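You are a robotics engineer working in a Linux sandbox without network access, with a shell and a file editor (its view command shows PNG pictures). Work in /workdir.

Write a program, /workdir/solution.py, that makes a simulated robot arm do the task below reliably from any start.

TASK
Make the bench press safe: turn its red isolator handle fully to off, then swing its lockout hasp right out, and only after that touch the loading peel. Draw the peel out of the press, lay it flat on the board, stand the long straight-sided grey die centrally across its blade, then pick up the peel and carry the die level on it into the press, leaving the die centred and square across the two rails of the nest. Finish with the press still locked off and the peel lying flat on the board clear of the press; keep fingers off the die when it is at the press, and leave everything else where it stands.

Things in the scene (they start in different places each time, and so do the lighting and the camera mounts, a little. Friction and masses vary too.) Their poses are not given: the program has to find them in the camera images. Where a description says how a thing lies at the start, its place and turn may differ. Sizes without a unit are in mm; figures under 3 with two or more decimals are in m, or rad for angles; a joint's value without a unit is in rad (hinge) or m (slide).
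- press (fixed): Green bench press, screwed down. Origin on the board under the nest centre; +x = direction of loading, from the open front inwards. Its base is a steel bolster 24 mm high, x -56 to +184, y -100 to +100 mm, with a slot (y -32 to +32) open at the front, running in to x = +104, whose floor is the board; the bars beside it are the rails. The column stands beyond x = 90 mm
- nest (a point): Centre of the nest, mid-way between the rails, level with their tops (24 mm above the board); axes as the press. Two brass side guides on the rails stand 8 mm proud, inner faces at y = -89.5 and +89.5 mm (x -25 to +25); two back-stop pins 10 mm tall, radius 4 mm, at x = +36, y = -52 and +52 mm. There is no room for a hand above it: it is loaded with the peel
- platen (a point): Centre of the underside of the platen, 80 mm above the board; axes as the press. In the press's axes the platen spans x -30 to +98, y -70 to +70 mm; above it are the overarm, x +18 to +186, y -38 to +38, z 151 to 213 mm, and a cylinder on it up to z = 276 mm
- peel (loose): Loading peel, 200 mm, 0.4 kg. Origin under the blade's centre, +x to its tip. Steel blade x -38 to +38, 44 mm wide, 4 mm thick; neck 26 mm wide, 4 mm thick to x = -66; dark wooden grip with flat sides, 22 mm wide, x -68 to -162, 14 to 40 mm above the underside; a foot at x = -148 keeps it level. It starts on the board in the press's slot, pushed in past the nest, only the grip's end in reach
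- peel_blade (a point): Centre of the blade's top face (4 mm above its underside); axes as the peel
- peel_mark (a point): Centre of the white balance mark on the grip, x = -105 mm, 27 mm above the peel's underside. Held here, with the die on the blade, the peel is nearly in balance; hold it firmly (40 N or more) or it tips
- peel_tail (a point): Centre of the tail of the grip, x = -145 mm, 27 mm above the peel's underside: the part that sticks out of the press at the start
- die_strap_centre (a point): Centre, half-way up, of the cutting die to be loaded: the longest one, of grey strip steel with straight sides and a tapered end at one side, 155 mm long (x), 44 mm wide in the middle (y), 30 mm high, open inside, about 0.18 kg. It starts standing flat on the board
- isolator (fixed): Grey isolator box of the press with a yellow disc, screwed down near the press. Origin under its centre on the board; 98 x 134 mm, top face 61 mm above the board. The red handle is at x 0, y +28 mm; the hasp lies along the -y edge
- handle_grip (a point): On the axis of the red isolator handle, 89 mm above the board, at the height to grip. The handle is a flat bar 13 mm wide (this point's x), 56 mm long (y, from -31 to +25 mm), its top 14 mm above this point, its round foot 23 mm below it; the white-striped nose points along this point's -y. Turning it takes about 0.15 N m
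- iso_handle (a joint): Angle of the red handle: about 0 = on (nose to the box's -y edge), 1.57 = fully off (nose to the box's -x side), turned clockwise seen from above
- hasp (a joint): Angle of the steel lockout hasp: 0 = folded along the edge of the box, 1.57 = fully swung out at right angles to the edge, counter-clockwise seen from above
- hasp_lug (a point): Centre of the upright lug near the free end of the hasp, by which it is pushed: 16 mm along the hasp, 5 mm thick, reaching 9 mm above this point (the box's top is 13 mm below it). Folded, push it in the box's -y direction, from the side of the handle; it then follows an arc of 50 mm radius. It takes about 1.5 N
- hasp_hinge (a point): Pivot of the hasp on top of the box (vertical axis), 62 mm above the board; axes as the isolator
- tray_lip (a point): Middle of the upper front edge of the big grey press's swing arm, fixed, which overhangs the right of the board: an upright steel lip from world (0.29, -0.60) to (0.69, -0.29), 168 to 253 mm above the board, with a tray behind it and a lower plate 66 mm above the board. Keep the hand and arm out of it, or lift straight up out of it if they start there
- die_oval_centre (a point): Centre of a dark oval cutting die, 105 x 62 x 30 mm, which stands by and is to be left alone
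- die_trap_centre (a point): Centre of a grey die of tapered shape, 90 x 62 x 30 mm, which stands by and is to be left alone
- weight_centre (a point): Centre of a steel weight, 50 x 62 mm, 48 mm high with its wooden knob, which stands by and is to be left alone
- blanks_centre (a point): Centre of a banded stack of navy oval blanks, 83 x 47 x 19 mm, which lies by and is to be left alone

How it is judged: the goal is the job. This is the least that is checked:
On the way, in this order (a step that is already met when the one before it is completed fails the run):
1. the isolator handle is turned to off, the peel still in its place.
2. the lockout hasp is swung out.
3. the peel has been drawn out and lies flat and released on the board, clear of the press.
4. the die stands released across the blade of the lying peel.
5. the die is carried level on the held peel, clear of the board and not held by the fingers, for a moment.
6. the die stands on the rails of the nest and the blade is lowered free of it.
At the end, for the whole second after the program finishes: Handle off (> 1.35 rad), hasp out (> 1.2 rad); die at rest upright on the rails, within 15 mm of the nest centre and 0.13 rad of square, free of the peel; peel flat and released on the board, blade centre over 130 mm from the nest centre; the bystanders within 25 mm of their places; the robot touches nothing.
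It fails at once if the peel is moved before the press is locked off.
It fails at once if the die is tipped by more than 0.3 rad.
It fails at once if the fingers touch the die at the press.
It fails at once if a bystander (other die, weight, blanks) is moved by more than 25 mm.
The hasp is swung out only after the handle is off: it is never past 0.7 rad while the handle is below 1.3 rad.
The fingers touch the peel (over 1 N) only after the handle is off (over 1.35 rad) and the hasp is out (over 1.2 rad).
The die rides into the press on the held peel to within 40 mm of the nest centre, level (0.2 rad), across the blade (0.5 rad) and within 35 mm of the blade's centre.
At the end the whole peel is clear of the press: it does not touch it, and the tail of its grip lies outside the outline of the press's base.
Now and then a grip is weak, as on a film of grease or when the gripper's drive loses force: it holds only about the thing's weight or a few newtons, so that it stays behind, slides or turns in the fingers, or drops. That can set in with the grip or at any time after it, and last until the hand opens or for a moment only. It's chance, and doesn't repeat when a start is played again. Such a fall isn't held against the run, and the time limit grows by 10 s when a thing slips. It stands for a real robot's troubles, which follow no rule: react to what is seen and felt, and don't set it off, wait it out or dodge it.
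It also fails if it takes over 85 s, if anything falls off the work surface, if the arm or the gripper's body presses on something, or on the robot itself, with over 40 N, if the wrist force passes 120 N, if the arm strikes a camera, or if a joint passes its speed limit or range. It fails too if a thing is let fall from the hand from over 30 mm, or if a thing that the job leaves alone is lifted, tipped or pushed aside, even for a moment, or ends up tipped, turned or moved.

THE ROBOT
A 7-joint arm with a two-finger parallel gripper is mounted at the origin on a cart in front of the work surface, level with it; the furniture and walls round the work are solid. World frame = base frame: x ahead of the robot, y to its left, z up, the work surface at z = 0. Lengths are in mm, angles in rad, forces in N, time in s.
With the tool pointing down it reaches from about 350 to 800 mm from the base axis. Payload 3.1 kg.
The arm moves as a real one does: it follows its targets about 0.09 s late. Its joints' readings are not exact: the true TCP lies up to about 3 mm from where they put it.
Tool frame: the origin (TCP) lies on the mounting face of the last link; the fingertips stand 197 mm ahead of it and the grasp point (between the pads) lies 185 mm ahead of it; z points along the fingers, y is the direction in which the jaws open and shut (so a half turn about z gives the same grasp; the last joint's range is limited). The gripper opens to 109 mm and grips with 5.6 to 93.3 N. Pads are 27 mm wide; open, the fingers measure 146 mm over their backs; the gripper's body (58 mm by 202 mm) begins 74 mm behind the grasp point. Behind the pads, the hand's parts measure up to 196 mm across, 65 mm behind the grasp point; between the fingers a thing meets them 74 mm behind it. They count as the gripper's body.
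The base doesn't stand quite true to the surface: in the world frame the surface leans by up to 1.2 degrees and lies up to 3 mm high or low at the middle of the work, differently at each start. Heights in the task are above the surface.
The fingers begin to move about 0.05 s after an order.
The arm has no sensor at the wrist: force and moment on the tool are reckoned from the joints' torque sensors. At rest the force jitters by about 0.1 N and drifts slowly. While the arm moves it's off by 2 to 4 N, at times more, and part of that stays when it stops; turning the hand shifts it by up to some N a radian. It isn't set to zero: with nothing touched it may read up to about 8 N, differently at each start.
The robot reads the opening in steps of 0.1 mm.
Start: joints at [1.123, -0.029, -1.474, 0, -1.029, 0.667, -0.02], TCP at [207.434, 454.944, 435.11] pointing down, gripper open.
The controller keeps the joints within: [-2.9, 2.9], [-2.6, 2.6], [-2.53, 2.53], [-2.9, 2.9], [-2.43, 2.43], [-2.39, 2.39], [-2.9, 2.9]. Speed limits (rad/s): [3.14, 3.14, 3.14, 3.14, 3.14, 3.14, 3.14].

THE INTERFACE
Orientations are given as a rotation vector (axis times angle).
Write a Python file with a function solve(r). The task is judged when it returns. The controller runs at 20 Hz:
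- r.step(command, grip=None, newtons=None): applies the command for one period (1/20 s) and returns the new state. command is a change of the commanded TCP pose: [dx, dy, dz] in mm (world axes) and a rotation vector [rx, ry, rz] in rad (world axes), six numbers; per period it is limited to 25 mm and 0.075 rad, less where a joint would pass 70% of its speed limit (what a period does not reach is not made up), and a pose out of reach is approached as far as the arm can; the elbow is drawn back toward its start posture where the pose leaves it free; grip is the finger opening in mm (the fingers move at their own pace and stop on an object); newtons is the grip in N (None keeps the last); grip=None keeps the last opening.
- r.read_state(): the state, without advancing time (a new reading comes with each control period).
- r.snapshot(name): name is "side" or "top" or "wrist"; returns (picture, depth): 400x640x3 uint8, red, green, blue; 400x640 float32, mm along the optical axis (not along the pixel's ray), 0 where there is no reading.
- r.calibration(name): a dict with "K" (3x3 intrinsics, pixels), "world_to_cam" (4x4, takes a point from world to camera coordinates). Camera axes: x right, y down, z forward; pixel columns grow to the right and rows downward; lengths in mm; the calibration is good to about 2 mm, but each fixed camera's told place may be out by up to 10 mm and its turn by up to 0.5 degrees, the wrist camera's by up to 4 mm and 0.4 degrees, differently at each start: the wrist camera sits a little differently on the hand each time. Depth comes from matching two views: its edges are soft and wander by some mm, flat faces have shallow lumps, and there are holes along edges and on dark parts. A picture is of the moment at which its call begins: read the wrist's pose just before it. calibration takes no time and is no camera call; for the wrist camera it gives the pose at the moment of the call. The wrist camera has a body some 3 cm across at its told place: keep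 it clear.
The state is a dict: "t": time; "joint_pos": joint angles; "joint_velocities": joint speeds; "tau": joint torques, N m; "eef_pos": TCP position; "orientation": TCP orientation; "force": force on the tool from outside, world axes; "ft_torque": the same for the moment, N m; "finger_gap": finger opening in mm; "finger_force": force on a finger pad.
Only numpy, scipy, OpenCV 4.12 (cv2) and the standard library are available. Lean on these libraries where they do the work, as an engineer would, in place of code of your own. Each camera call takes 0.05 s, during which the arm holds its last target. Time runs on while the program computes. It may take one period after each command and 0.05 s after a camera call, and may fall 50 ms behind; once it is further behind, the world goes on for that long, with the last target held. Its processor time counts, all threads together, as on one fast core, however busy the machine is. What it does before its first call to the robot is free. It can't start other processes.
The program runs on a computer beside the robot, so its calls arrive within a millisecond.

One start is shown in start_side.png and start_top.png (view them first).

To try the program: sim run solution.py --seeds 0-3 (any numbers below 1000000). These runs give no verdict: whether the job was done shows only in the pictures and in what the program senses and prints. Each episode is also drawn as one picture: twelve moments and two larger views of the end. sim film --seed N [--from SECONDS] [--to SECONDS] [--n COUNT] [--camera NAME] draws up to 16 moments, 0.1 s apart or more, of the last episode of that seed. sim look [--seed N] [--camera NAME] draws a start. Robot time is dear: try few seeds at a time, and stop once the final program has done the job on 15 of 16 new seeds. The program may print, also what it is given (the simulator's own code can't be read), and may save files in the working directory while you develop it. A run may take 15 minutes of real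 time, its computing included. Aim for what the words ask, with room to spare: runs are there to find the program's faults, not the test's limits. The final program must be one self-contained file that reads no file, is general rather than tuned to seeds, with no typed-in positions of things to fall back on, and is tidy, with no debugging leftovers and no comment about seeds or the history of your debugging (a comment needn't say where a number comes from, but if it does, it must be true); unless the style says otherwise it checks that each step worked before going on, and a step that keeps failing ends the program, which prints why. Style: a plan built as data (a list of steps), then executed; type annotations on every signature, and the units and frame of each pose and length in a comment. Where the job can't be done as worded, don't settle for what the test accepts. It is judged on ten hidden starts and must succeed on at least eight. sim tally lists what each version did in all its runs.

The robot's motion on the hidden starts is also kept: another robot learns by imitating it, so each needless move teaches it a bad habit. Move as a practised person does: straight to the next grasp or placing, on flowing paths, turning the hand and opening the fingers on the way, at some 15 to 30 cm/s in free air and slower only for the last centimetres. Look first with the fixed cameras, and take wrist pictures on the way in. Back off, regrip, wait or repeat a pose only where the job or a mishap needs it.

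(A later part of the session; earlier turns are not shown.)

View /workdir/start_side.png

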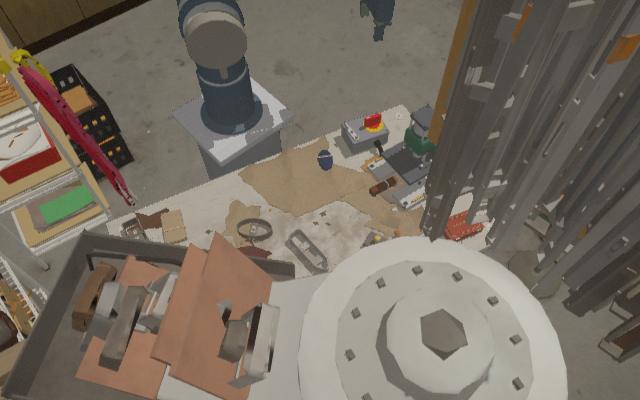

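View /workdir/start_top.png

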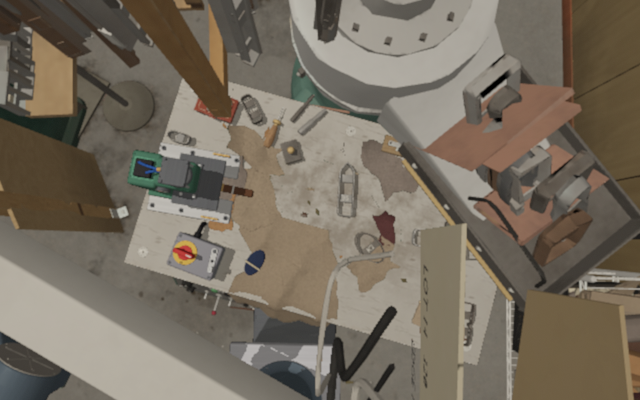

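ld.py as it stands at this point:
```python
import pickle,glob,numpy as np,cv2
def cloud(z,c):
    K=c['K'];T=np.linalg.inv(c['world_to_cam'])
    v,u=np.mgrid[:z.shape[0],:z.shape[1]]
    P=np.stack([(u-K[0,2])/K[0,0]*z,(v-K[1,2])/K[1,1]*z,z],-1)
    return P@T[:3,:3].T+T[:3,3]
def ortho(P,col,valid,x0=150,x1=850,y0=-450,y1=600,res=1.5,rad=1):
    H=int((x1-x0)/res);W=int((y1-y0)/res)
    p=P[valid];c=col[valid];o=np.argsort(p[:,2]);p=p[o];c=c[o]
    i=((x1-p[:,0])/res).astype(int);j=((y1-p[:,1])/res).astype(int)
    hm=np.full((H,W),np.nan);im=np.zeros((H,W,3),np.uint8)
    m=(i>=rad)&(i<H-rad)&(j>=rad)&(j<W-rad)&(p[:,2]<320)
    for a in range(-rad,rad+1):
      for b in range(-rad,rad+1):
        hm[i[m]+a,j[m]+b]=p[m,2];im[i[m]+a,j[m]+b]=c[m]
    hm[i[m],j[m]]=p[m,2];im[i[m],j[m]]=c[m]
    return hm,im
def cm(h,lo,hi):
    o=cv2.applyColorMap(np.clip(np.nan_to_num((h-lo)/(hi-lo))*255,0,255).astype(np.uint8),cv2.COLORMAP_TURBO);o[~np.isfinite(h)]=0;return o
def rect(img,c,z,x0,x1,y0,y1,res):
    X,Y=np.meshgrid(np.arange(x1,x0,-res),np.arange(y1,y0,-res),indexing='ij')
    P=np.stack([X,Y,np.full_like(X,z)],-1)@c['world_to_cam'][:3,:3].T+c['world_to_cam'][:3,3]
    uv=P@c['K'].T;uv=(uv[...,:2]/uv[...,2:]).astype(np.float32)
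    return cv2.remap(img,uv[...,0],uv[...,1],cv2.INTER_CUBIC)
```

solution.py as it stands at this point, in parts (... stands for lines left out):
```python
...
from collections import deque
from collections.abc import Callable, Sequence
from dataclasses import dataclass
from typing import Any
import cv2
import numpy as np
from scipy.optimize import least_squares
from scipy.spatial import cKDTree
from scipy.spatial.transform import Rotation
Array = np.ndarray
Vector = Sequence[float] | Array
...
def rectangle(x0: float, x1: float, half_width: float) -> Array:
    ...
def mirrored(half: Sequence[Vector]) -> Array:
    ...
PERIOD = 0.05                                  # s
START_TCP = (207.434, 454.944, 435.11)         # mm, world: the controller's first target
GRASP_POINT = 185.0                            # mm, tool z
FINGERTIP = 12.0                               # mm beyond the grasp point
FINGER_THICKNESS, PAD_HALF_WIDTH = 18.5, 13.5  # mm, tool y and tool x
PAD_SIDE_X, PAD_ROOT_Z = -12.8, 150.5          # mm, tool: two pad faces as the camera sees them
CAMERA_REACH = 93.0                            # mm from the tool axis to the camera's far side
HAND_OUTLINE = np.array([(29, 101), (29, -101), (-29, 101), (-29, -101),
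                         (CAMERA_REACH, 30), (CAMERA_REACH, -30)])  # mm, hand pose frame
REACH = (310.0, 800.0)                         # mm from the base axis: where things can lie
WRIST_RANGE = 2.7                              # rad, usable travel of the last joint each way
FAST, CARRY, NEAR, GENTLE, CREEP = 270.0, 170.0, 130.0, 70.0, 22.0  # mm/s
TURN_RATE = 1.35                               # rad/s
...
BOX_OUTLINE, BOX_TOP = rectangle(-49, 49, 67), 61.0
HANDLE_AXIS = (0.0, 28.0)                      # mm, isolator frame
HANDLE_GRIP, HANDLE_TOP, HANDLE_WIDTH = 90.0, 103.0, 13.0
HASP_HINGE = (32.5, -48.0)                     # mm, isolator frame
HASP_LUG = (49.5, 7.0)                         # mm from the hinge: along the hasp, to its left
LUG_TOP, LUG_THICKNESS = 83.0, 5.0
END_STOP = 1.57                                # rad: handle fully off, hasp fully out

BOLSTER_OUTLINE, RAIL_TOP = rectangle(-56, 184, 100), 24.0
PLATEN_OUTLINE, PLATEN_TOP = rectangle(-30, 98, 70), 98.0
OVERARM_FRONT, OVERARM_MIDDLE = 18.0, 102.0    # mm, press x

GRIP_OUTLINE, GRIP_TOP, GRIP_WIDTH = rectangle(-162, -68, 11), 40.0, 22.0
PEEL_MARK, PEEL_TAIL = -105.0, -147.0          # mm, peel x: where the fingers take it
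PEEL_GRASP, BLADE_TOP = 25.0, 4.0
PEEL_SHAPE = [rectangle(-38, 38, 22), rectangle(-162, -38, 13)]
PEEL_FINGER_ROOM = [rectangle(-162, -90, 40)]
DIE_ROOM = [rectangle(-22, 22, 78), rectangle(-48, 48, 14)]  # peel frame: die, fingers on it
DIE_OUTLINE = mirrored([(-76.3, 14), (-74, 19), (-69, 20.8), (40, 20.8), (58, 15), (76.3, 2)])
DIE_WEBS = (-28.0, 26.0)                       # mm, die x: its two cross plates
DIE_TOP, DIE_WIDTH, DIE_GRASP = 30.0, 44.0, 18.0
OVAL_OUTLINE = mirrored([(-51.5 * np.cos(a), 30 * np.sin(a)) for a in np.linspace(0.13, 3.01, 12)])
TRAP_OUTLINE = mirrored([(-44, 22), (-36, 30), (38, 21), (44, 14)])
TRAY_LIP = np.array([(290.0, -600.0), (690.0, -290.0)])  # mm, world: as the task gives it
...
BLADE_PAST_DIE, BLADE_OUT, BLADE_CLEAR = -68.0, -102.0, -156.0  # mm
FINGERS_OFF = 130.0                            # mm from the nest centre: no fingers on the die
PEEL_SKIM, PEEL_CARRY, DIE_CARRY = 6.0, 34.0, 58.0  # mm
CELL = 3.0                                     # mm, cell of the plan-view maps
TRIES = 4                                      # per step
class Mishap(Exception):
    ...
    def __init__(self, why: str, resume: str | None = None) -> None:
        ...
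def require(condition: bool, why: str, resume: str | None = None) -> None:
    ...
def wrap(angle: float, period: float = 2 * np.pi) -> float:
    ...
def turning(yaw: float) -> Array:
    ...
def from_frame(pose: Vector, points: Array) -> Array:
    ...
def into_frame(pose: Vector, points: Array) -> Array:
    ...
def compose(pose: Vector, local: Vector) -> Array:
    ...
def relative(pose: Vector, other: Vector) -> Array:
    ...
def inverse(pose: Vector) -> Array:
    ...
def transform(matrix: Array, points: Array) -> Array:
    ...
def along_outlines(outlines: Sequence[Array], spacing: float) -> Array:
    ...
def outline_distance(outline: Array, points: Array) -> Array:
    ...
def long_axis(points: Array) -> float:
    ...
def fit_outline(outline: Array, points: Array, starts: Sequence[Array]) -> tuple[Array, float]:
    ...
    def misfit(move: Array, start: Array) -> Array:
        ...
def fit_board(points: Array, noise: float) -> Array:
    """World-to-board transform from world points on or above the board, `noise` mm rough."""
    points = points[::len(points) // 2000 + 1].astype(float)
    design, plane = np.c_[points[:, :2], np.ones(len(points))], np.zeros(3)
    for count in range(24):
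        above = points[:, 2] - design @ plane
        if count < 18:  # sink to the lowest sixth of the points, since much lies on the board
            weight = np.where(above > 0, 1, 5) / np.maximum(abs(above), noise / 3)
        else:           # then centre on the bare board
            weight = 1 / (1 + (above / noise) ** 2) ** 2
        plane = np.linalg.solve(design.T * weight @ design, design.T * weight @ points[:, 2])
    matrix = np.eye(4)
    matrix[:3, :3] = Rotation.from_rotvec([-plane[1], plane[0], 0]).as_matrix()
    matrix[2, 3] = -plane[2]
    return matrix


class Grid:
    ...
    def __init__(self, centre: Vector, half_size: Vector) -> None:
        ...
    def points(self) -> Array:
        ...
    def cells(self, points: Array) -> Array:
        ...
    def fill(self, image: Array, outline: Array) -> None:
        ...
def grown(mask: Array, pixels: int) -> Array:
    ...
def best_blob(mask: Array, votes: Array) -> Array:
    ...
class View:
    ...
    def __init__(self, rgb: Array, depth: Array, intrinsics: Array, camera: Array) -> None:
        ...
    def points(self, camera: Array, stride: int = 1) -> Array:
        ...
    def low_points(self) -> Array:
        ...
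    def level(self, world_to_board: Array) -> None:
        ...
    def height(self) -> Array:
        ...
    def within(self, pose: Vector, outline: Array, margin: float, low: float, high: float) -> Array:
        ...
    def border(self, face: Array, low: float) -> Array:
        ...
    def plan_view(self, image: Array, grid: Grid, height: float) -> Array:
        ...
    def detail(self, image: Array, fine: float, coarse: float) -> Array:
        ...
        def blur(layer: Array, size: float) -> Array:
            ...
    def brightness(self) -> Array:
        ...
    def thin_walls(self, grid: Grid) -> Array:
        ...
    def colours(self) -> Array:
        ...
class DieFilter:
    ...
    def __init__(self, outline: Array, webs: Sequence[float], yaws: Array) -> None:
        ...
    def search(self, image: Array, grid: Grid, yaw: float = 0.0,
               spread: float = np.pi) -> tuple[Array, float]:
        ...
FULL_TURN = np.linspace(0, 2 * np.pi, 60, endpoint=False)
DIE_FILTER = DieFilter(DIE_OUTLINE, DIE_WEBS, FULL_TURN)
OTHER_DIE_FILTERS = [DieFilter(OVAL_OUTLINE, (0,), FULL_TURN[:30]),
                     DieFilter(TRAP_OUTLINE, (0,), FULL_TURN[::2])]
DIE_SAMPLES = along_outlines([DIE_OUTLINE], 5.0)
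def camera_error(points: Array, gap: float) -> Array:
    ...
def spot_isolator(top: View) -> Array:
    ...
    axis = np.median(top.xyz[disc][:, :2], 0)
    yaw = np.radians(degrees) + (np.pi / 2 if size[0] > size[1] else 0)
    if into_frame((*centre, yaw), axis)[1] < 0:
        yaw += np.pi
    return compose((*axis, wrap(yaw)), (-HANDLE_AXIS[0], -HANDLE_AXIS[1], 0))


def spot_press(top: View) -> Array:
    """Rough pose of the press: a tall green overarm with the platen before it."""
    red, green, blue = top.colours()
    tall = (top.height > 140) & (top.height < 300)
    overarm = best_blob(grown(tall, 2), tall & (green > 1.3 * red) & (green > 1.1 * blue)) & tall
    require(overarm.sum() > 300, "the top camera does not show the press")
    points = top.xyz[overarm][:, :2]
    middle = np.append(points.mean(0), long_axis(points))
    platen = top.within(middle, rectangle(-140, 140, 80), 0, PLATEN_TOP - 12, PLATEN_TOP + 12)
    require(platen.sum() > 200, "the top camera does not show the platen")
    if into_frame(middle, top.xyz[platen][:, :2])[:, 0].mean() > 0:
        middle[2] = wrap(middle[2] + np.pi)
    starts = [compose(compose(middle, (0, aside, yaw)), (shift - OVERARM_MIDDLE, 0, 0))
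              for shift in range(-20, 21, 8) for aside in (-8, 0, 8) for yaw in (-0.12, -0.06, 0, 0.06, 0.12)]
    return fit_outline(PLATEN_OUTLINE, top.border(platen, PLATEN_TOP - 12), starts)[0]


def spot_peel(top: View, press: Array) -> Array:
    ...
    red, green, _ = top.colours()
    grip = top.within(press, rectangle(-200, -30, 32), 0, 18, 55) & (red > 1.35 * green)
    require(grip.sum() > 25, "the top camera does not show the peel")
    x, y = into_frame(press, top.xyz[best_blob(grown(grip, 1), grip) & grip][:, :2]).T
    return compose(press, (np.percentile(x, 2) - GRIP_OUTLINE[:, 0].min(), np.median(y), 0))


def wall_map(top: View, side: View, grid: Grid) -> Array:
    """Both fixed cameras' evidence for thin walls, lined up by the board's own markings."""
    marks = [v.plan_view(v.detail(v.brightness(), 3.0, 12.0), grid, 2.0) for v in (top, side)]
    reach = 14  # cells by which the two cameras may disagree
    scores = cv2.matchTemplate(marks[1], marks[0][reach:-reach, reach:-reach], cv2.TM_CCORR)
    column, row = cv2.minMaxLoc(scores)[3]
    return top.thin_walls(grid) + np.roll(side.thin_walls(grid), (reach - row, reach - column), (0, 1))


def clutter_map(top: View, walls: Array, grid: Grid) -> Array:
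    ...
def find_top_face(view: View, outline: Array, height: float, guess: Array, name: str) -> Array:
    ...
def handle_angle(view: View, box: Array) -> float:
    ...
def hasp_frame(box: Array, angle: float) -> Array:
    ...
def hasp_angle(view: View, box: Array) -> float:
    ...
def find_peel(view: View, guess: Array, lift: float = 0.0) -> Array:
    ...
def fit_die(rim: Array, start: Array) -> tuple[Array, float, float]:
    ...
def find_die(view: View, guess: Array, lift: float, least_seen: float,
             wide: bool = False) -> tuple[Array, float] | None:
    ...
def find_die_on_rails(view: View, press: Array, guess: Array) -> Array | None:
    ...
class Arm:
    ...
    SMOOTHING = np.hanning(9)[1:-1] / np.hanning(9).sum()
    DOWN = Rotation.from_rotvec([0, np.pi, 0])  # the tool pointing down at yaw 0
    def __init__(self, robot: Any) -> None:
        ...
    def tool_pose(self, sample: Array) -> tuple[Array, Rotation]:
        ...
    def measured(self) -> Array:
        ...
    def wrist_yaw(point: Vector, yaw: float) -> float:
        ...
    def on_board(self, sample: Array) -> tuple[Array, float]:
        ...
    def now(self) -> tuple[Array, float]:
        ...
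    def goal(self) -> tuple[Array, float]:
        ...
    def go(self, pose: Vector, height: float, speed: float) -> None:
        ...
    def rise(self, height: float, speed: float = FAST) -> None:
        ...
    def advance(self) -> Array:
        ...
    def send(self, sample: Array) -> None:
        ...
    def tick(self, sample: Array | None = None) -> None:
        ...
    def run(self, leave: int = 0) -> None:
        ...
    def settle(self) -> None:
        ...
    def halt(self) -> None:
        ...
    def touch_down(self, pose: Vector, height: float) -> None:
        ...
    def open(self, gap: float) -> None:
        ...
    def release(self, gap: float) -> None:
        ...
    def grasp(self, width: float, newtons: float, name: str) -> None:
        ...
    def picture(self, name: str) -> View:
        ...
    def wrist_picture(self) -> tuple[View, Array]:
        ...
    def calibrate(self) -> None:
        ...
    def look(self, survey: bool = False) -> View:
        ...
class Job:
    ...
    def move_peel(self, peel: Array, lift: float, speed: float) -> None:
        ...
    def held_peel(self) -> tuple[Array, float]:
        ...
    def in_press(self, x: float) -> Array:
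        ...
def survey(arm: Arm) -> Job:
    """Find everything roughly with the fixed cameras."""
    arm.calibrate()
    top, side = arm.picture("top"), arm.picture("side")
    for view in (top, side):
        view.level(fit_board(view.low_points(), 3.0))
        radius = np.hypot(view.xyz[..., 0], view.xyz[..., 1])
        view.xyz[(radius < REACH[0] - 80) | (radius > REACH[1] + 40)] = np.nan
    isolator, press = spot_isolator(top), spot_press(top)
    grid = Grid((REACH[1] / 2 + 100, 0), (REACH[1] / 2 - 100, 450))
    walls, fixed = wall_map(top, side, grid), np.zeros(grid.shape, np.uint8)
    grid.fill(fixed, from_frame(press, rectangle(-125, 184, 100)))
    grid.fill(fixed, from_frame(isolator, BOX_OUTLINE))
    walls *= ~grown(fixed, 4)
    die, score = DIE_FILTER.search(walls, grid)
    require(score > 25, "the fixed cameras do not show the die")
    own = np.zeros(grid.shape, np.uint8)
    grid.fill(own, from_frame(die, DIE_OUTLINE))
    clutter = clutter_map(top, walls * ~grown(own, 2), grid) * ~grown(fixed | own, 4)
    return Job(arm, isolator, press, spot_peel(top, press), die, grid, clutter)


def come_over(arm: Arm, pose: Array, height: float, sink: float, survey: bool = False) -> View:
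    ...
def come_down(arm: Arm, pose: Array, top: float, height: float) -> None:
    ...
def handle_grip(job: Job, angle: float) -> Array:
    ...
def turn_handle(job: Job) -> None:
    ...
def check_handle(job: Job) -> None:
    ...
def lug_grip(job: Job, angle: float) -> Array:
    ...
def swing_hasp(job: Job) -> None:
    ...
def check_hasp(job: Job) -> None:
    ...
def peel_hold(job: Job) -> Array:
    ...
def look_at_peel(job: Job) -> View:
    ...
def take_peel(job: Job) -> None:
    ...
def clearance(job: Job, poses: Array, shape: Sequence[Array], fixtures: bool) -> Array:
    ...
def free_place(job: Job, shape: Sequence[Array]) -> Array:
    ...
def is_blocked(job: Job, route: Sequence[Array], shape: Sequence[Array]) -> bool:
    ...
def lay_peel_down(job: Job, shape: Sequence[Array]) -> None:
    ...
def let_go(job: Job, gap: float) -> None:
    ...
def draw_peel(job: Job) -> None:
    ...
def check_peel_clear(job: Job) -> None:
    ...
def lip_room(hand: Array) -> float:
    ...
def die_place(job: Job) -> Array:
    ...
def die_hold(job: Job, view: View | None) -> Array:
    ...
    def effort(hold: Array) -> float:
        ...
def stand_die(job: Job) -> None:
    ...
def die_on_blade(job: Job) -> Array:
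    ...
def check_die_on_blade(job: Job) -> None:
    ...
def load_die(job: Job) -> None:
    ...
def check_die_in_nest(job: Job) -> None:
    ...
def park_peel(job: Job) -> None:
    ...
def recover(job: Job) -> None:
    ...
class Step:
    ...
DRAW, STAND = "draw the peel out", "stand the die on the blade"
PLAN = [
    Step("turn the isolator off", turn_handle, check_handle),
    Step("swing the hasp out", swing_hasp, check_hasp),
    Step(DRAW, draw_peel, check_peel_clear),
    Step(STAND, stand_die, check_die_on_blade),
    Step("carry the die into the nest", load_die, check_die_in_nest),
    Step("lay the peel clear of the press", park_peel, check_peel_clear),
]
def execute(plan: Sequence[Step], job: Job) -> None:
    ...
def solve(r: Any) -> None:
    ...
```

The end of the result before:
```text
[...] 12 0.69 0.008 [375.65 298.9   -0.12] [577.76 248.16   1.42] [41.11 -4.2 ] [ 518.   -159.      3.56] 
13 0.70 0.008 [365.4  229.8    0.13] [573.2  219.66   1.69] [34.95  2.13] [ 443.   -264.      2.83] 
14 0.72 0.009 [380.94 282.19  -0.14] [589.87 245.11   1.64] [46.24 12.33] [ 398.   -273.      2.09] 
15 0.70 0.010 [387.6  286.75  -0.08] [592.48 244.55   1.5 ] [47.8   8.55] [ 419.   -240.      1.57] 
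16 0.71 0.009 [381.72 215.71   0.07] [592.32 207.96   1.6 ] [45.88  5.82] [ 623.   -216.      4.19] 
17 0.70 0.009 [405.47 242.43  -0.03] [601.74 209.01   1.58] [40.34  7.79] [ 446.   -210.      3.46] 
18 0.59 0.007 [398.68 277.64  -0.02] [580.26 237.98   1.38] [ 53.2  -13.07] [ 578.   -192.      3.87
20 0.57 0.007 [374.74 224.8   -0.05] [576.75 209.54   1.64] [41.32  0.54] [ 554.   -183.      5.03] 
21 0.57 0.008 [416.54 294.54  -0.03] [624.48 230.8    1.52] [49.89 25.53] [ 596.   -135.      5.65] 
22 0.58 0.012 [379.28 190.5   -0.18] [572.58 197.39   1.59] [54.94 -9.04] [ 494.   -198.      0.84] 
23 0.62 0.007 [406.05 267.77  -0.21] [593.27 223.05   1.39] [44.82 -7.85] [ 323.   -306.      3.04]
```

```bash
cd /workdir; python3 - <<'E'
from ld import *
import solution as S
log,pics=pickle.load(open('data/ex1.pkl','rb'))
W=[p for p in pics if p[0]=='wrist']
l=[]
for k in (2,4,5,6,8,10):
    n,p,z,c,s=W[k];P=cloud(cv2.medianBlur(z,3),c);h=P[...,2]-0.004*P[...,0]-0.013*P[...,1]+2.2-1;h[z==0]=np.nan;h[abs(h)>25]=np.nan
    l.append(cm(h,-5,7)[:300])
m=[]
for k in (0,2,14,21):
    d=pickle.load(open(f'data/start{k}.pkl','rb'))
    v=S.View(d['top'][0],d['top'][1],d['top'][2]['K'],np.linalg.inv(d['top'][2]['world_to_cam']));v.level(S.fit_board(v.low_points(),3.))
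    m.append(cv2.resize(cm(v.height,0,290)[120:240,120:280],None,fx=2,fy=2,interpolation=0))
cv2.imwrite('a.png',np.vstack([np.hstack(l[i:i+2]) for i in(0,2,4)]+[np.hstack(m)]))
E
```

View /workdir/a.png

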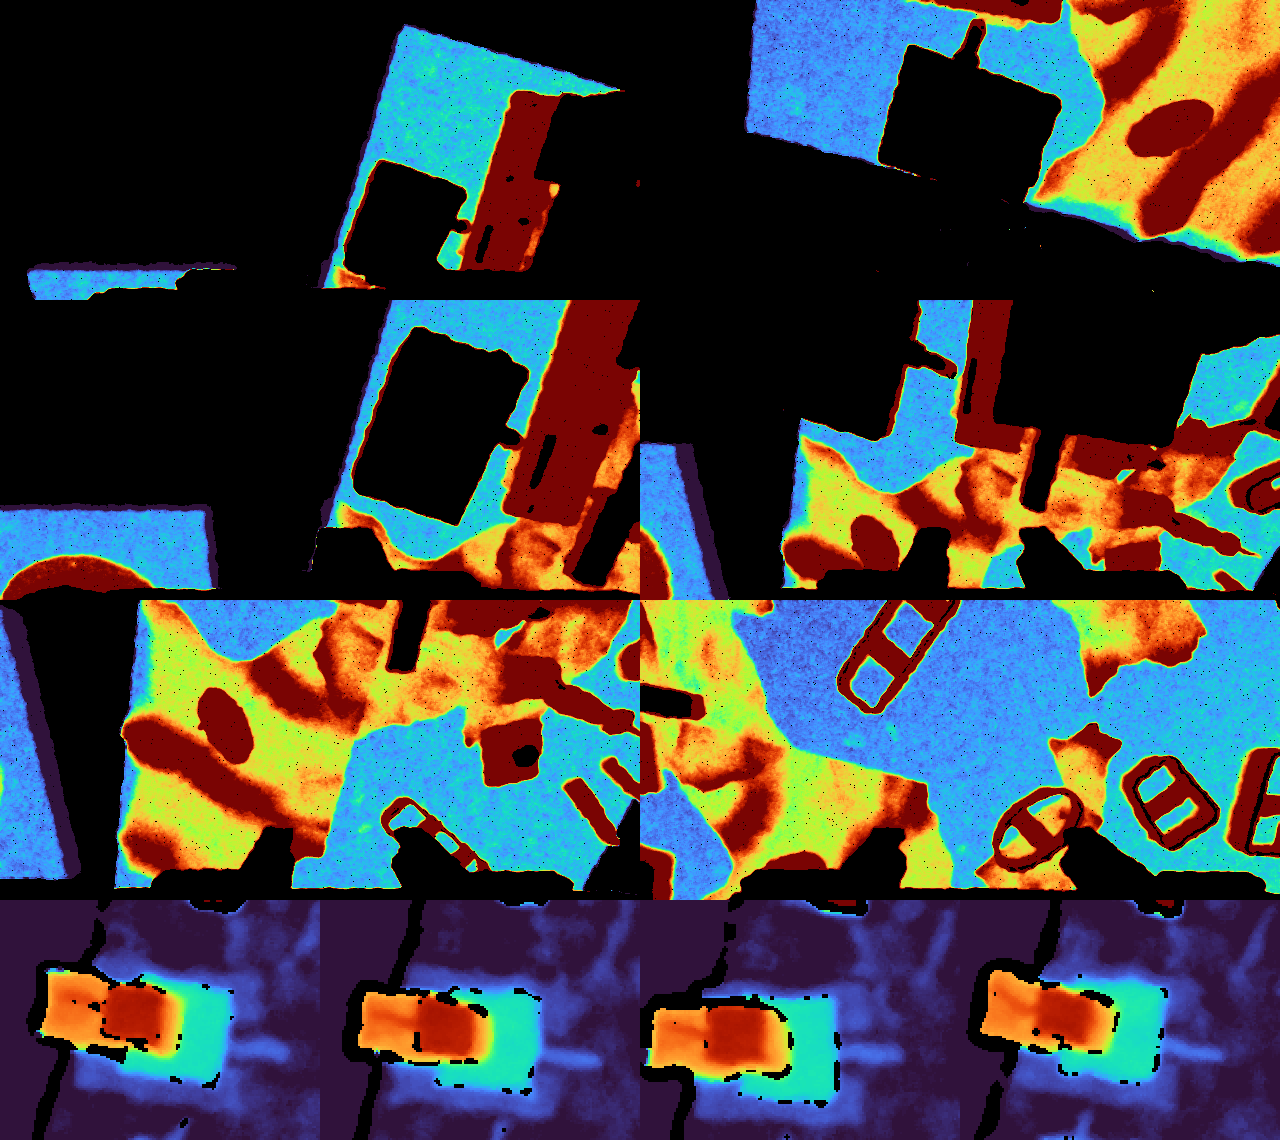

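```bash
cd /workdir; cat > ed.py <<'E'
s=open('solution.py').read()
def rep(a,b):
    global s
    assert s.count(a)==1,(a,s.count(a));s=s.replace(a,b)
def between(a,b,new):
    global s
    assert s.count(a)==1,(a,s.count(a));i=s.index(a);j=s.index(b,i+1);s=s[:i]+new+s[j:]
def save(): open('solution.py','w').write(s)
E
python3 - <<'E'
from ed import *
between('    points = points[::len(points) // 2000','    matrix = np.eye(4)','''    points = points[::len(points) // 1500 + 1].astype(float)
    design, heights = np.c_[points[:, :2], np.ones(len(points))], points[:, 2]
    triples = np.random.default_rng(0).integers(len(points), size=(400, 3))
    planes = (np.linalg.pinv(design[triples]) @ heights[triples, None])[..., 0]
    above = (heights - planes @ design.T) / noise
    plane = planes[((abs(above) < 1).sum(1) - 2 * (above < -2).sum(1)).argmax()]
    for _ in range(3):
        bare = abs(heights - design @ plane) < 1.3 * noise
        plane = np.linalg.lstsq(design[bare], heights[bare], rcond=None)[0]
''')
between('def spot_press(','def wall_map(','''def spot_press(top: View) -> tuple[Array, Array]:
    """Rough poses of the press and the peel: green overarm, platen and brown grip lie in a row."""
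    red, green, blue = top.colours()
    tall = (top.height > 180) & (top.height < 300)
    overarm = best_blob(grown(tall, 2), tall & (green > 1.3 * red) & (green > 1.1 * blue)) & tall
    require(overarm.sum() > 300, "the top camera does not show the press")
    middle = np.array([*cv2.minAreaRect(top.xyz[overarm][:, :2].copy())[0], 0])
    platen = top.within(middle, rectangle(-160, 160, 160), 0, PLATEN_TOP - 10, PLATEN_TOP + 10)
    platen = best_blob(platen, platen)
    brown = top.within(middle, rectangle(-240, 240, 240), 0, 18, 55) & (red > 1.35 * green)
    grip = best_blob(grown(brown, 1), brown & grown(platen, 16) & (green < 1.9 * blue)) & brown
    require(platen.sum() > 200 and grip.sum() > 25, "the top camera does not show the peel in the press")
    x, y = middle[:2] - np.median(top.xyz[grip][:, :2], 0)
    middle[2] = np.arctan2(y, x)
    front, tail = (np.percentile(into_frame(middle, top.xyz[part][:, :2])[:, 0], 2)
                   for part in (platen, grip))
    return (compose(middle, (front - PLATEN_OUTLINE[:, 0].min(), 0, 0)),
            compose(middle, (tail - GRIP_OUTLINE[:, 0].min(), 0, 0)))


''')
rep('isolator, press = spot_isolator(top), spot_press(top)','isolator, (press, peel) = spot_isolator(top), spot_press(top)')
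rep('spot_peel(top, press), die','peel, die')
rep('OVERARM_FRONT, OVERARM_MIDDLE = 18.0, 102.0    # mm, press x','OVERARM_FRONT = 18.0                           # mm, press x')
save()
E
python3 t_wr.py | grep -v -e lug -e bar -e hasp -e handle| head -60; python3 t_survey.py | cut -c1-100
```

View /workdir/a.png

```text
[ 2.946 -1.219  0.958] [203.726 448.763 239.951   1.143  -0.02    0.011] [207.434 454.944 250.11    1.143   0.      0.   ]
[ 1.689 -2.625  0.016] [ 1.689 -2.626  0.016]
2
   look <solution.View object at 0x7f336819ed50> 13ms
   [-0.006 -0.011  1.     2.018]
   box [373.43  239.64   -0.307] 24ms
   top 60.976746
3
   look <solution.View object at 0x7f336819ee90> 48ms
   [-0.006 -0.011  1.     2.087]
   box [372.432 239.468  -0.331] 49ms
   top 60.973
4
   look <solution.View object at 0x7f338c1a76f0> 51ms
   [-0.005 -0.012  1.     2.646]
   box [370.02  239.939  -0.33 ] 65ms
   top 61.012787
5
   look <solution.View object at 0x7f3367bf56e0> 62ms
   [-0.005 -0.012  1.     2.224]
   box [374.259 243.807  -0.321] 80ms
   top 61.005318
   platen the wrist camera does not show the pl 2ms
   platen top 0 rails 24.062714
   peel [580.674 252.387   1.403] 75ms
6
   look <solution.View object at 0x7f338be65250> 51ms
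   [-0.005 -0.012  1.     2.493]
   box [373.063 245.565  -0.323] 83ms
   top 60.637436
   platen [577.881 202.991   1.427] 111ms
   platen top 97.50906 rails 23.667694
   peel [586.238 253.038   1.36 ] 55ms
7
   look <solution.View object at 0x7f338c061370> 19ms
   [-0.006 -0.013  1.     3.047]
   box [373.635 245.672  -0.319] 65ms
   top 60.772766
   platen [577.367 202.856   1.42 ] 63ms
   platen top 97.540245 rails 23.760445
   peel [582.512 231.979   1.346] 61ms
8
   look <solution.View object at 0x7f33681a5370> 49ms
   [-0.005 -0.013  1.     2.954]
   platen the wrist camera does not show the pl 1ms
   platen top 0 rails 23.592773
   peel [587.274 250.776   1.349] 34ms
   die (array([ 617.926, -102.385,    5.596]), -2.48052978515625) 109ms
   diew (array([ 617.926, -102.385,    5.596]), -2.48052978515625) 278ms
9
   look <solution.View object at 0x7f3367cbc650> 26ms
   [-0.005 -0.013  1.     2.599]
   platen the wrist camera does not show the pl 13ms
   platen top 0 rails 22.87886
   peel [581.024 251.772   1.404] 51ms
   die (array([ 618.492, -102.873,    5.589]), -0.9237155914306641) 106ms
   diew (array([ 618.492, -102.873,    5.589]), -0.9237155914306641) 263ms
10
   look <solution.View object at 0x7f3367cbc750> 27ms
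   [-0.004 -0.013  1.     2.164]
0 0.81 0.009 [398.61 257.59  -0.43] [602.07 210.85   1.38] [108.6  -0. ] [ 563.   -240.      6.07] [
1 0.91 0.011 [372.9  202.92   0.32] [576.58 214.11   1.7 ] [102.61   0.  ] [671.   -81.     3.04] [4
2 0.89 0.009 [384.16 245.69  -0.33] [583.88 213.72   1.37] [106.31  -0.  ] [ 632.   -102.      5.55]
3 0.87 0.007 [374.49 216.38   0.04] [566.94 202.5    1.58] [97.03 -0.  ] [ 521.   -219.      1.99] [
4 0.82 0.007 [411.3  279.51  -0.12] [603.58 223.78   1.43] [50.65 -0.  ] [ 647.   -165.      6.18] [
5 0.84 0.007 [372.38 224.51   0.26] [572.04 223.8    1.67] [105.4   0. ] [503.   -93.     2.93] [69,
6 0.83 0.006 [394.62 238.07   0.1 ] [587.73 210.54   1.54] [111.14  -0.  ] [ 383.   -288.      2.72]
7 0.92 0.007 [401.14 277.61  -0.2 ] [598.45 237.7    1.48] [100.77  -0.  ] [ 530.   -252.      2.41]
8 0.79 0.007 [379.76 217.38  -0.03] [578.25 237.66   1.67] [47.76 -0.  ] [ 590. -153.    0.] [86, 50
9 0.79 0.007 [385.34 210.31   0.06] [585.97 208.23   1.65] [110.97  -0.  ] [ 650.   -153.      0.73]
10 0.78 0.007 [405.72 245.61  -0.14] [615.38 212.68   1.51] [104.28   0.  ] [ 479.   -156.      2.51
11 0.78 0.008 [360.4  281.29  -0.18] [554.08 219.14   1.39] [40.98  0.  ] [ 431.   -189.      4.61] 
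12 0.84 0.008 [375.59 299.11  -0.12] [578.07 245.63   1.47] [104.22  -0.  ] [ 518.   -159.      3.56
13 0.83 0.008 [365.36 230.01   0.13] [574.37 220.48   1.64] [96.74 -0.  ] [ 443.   -264.      2.83] 
14 0.86 0.006 [380.83 282.1   -0.14] [588.36 244.9    1.57] [99.34 -0.  ] [ 398.   -273.      2.09] 
15 0.78 0.008 [387.74 286.66  -0.08] [590.35 247.94   1.43] [104.34  -0.  ] [ 419.   -240.      1.57
16 0.84 0.007 [381.01 215.72   0.05] [591.31 208.63   1.6 ] [105.61  -0.  ] [ 623.   -216.      4.19
17 0.84 0.010 [405.5  242.57  -0.03] [597.84 210.9    1.54] [99.94 -0.  ] [ 446.   -213.      3.56] 
18 0.92 0.008 [398.64 277.65  -0.02] [587.84 235.95   1.44] [113.47   0.  ] [ 578.   -192.      3.87
20 0.82 0.008 [374.68 224.76  -0.05] [575.76 210.26   1.66] [99.23  0.  ] [ 554.   -183.      5.03] 
21 0.81 0.008 [416.44 294.82  -0.02] [607.09 230.01   1.39] [110.85   0.  ] [ 596.   -135.      5.65
22 0.80 0.008 [379.19 190.37  -0.18] [578.45 197.5    1.6 ] [108.36  -0.  ] [ 494.   -198.      0.73
23 0.78 0.007 [406.58 267.82  -0.19] [600.01 222.79   1.41] [44.82  0.  ] [ 323.   -306.      3.04]
```

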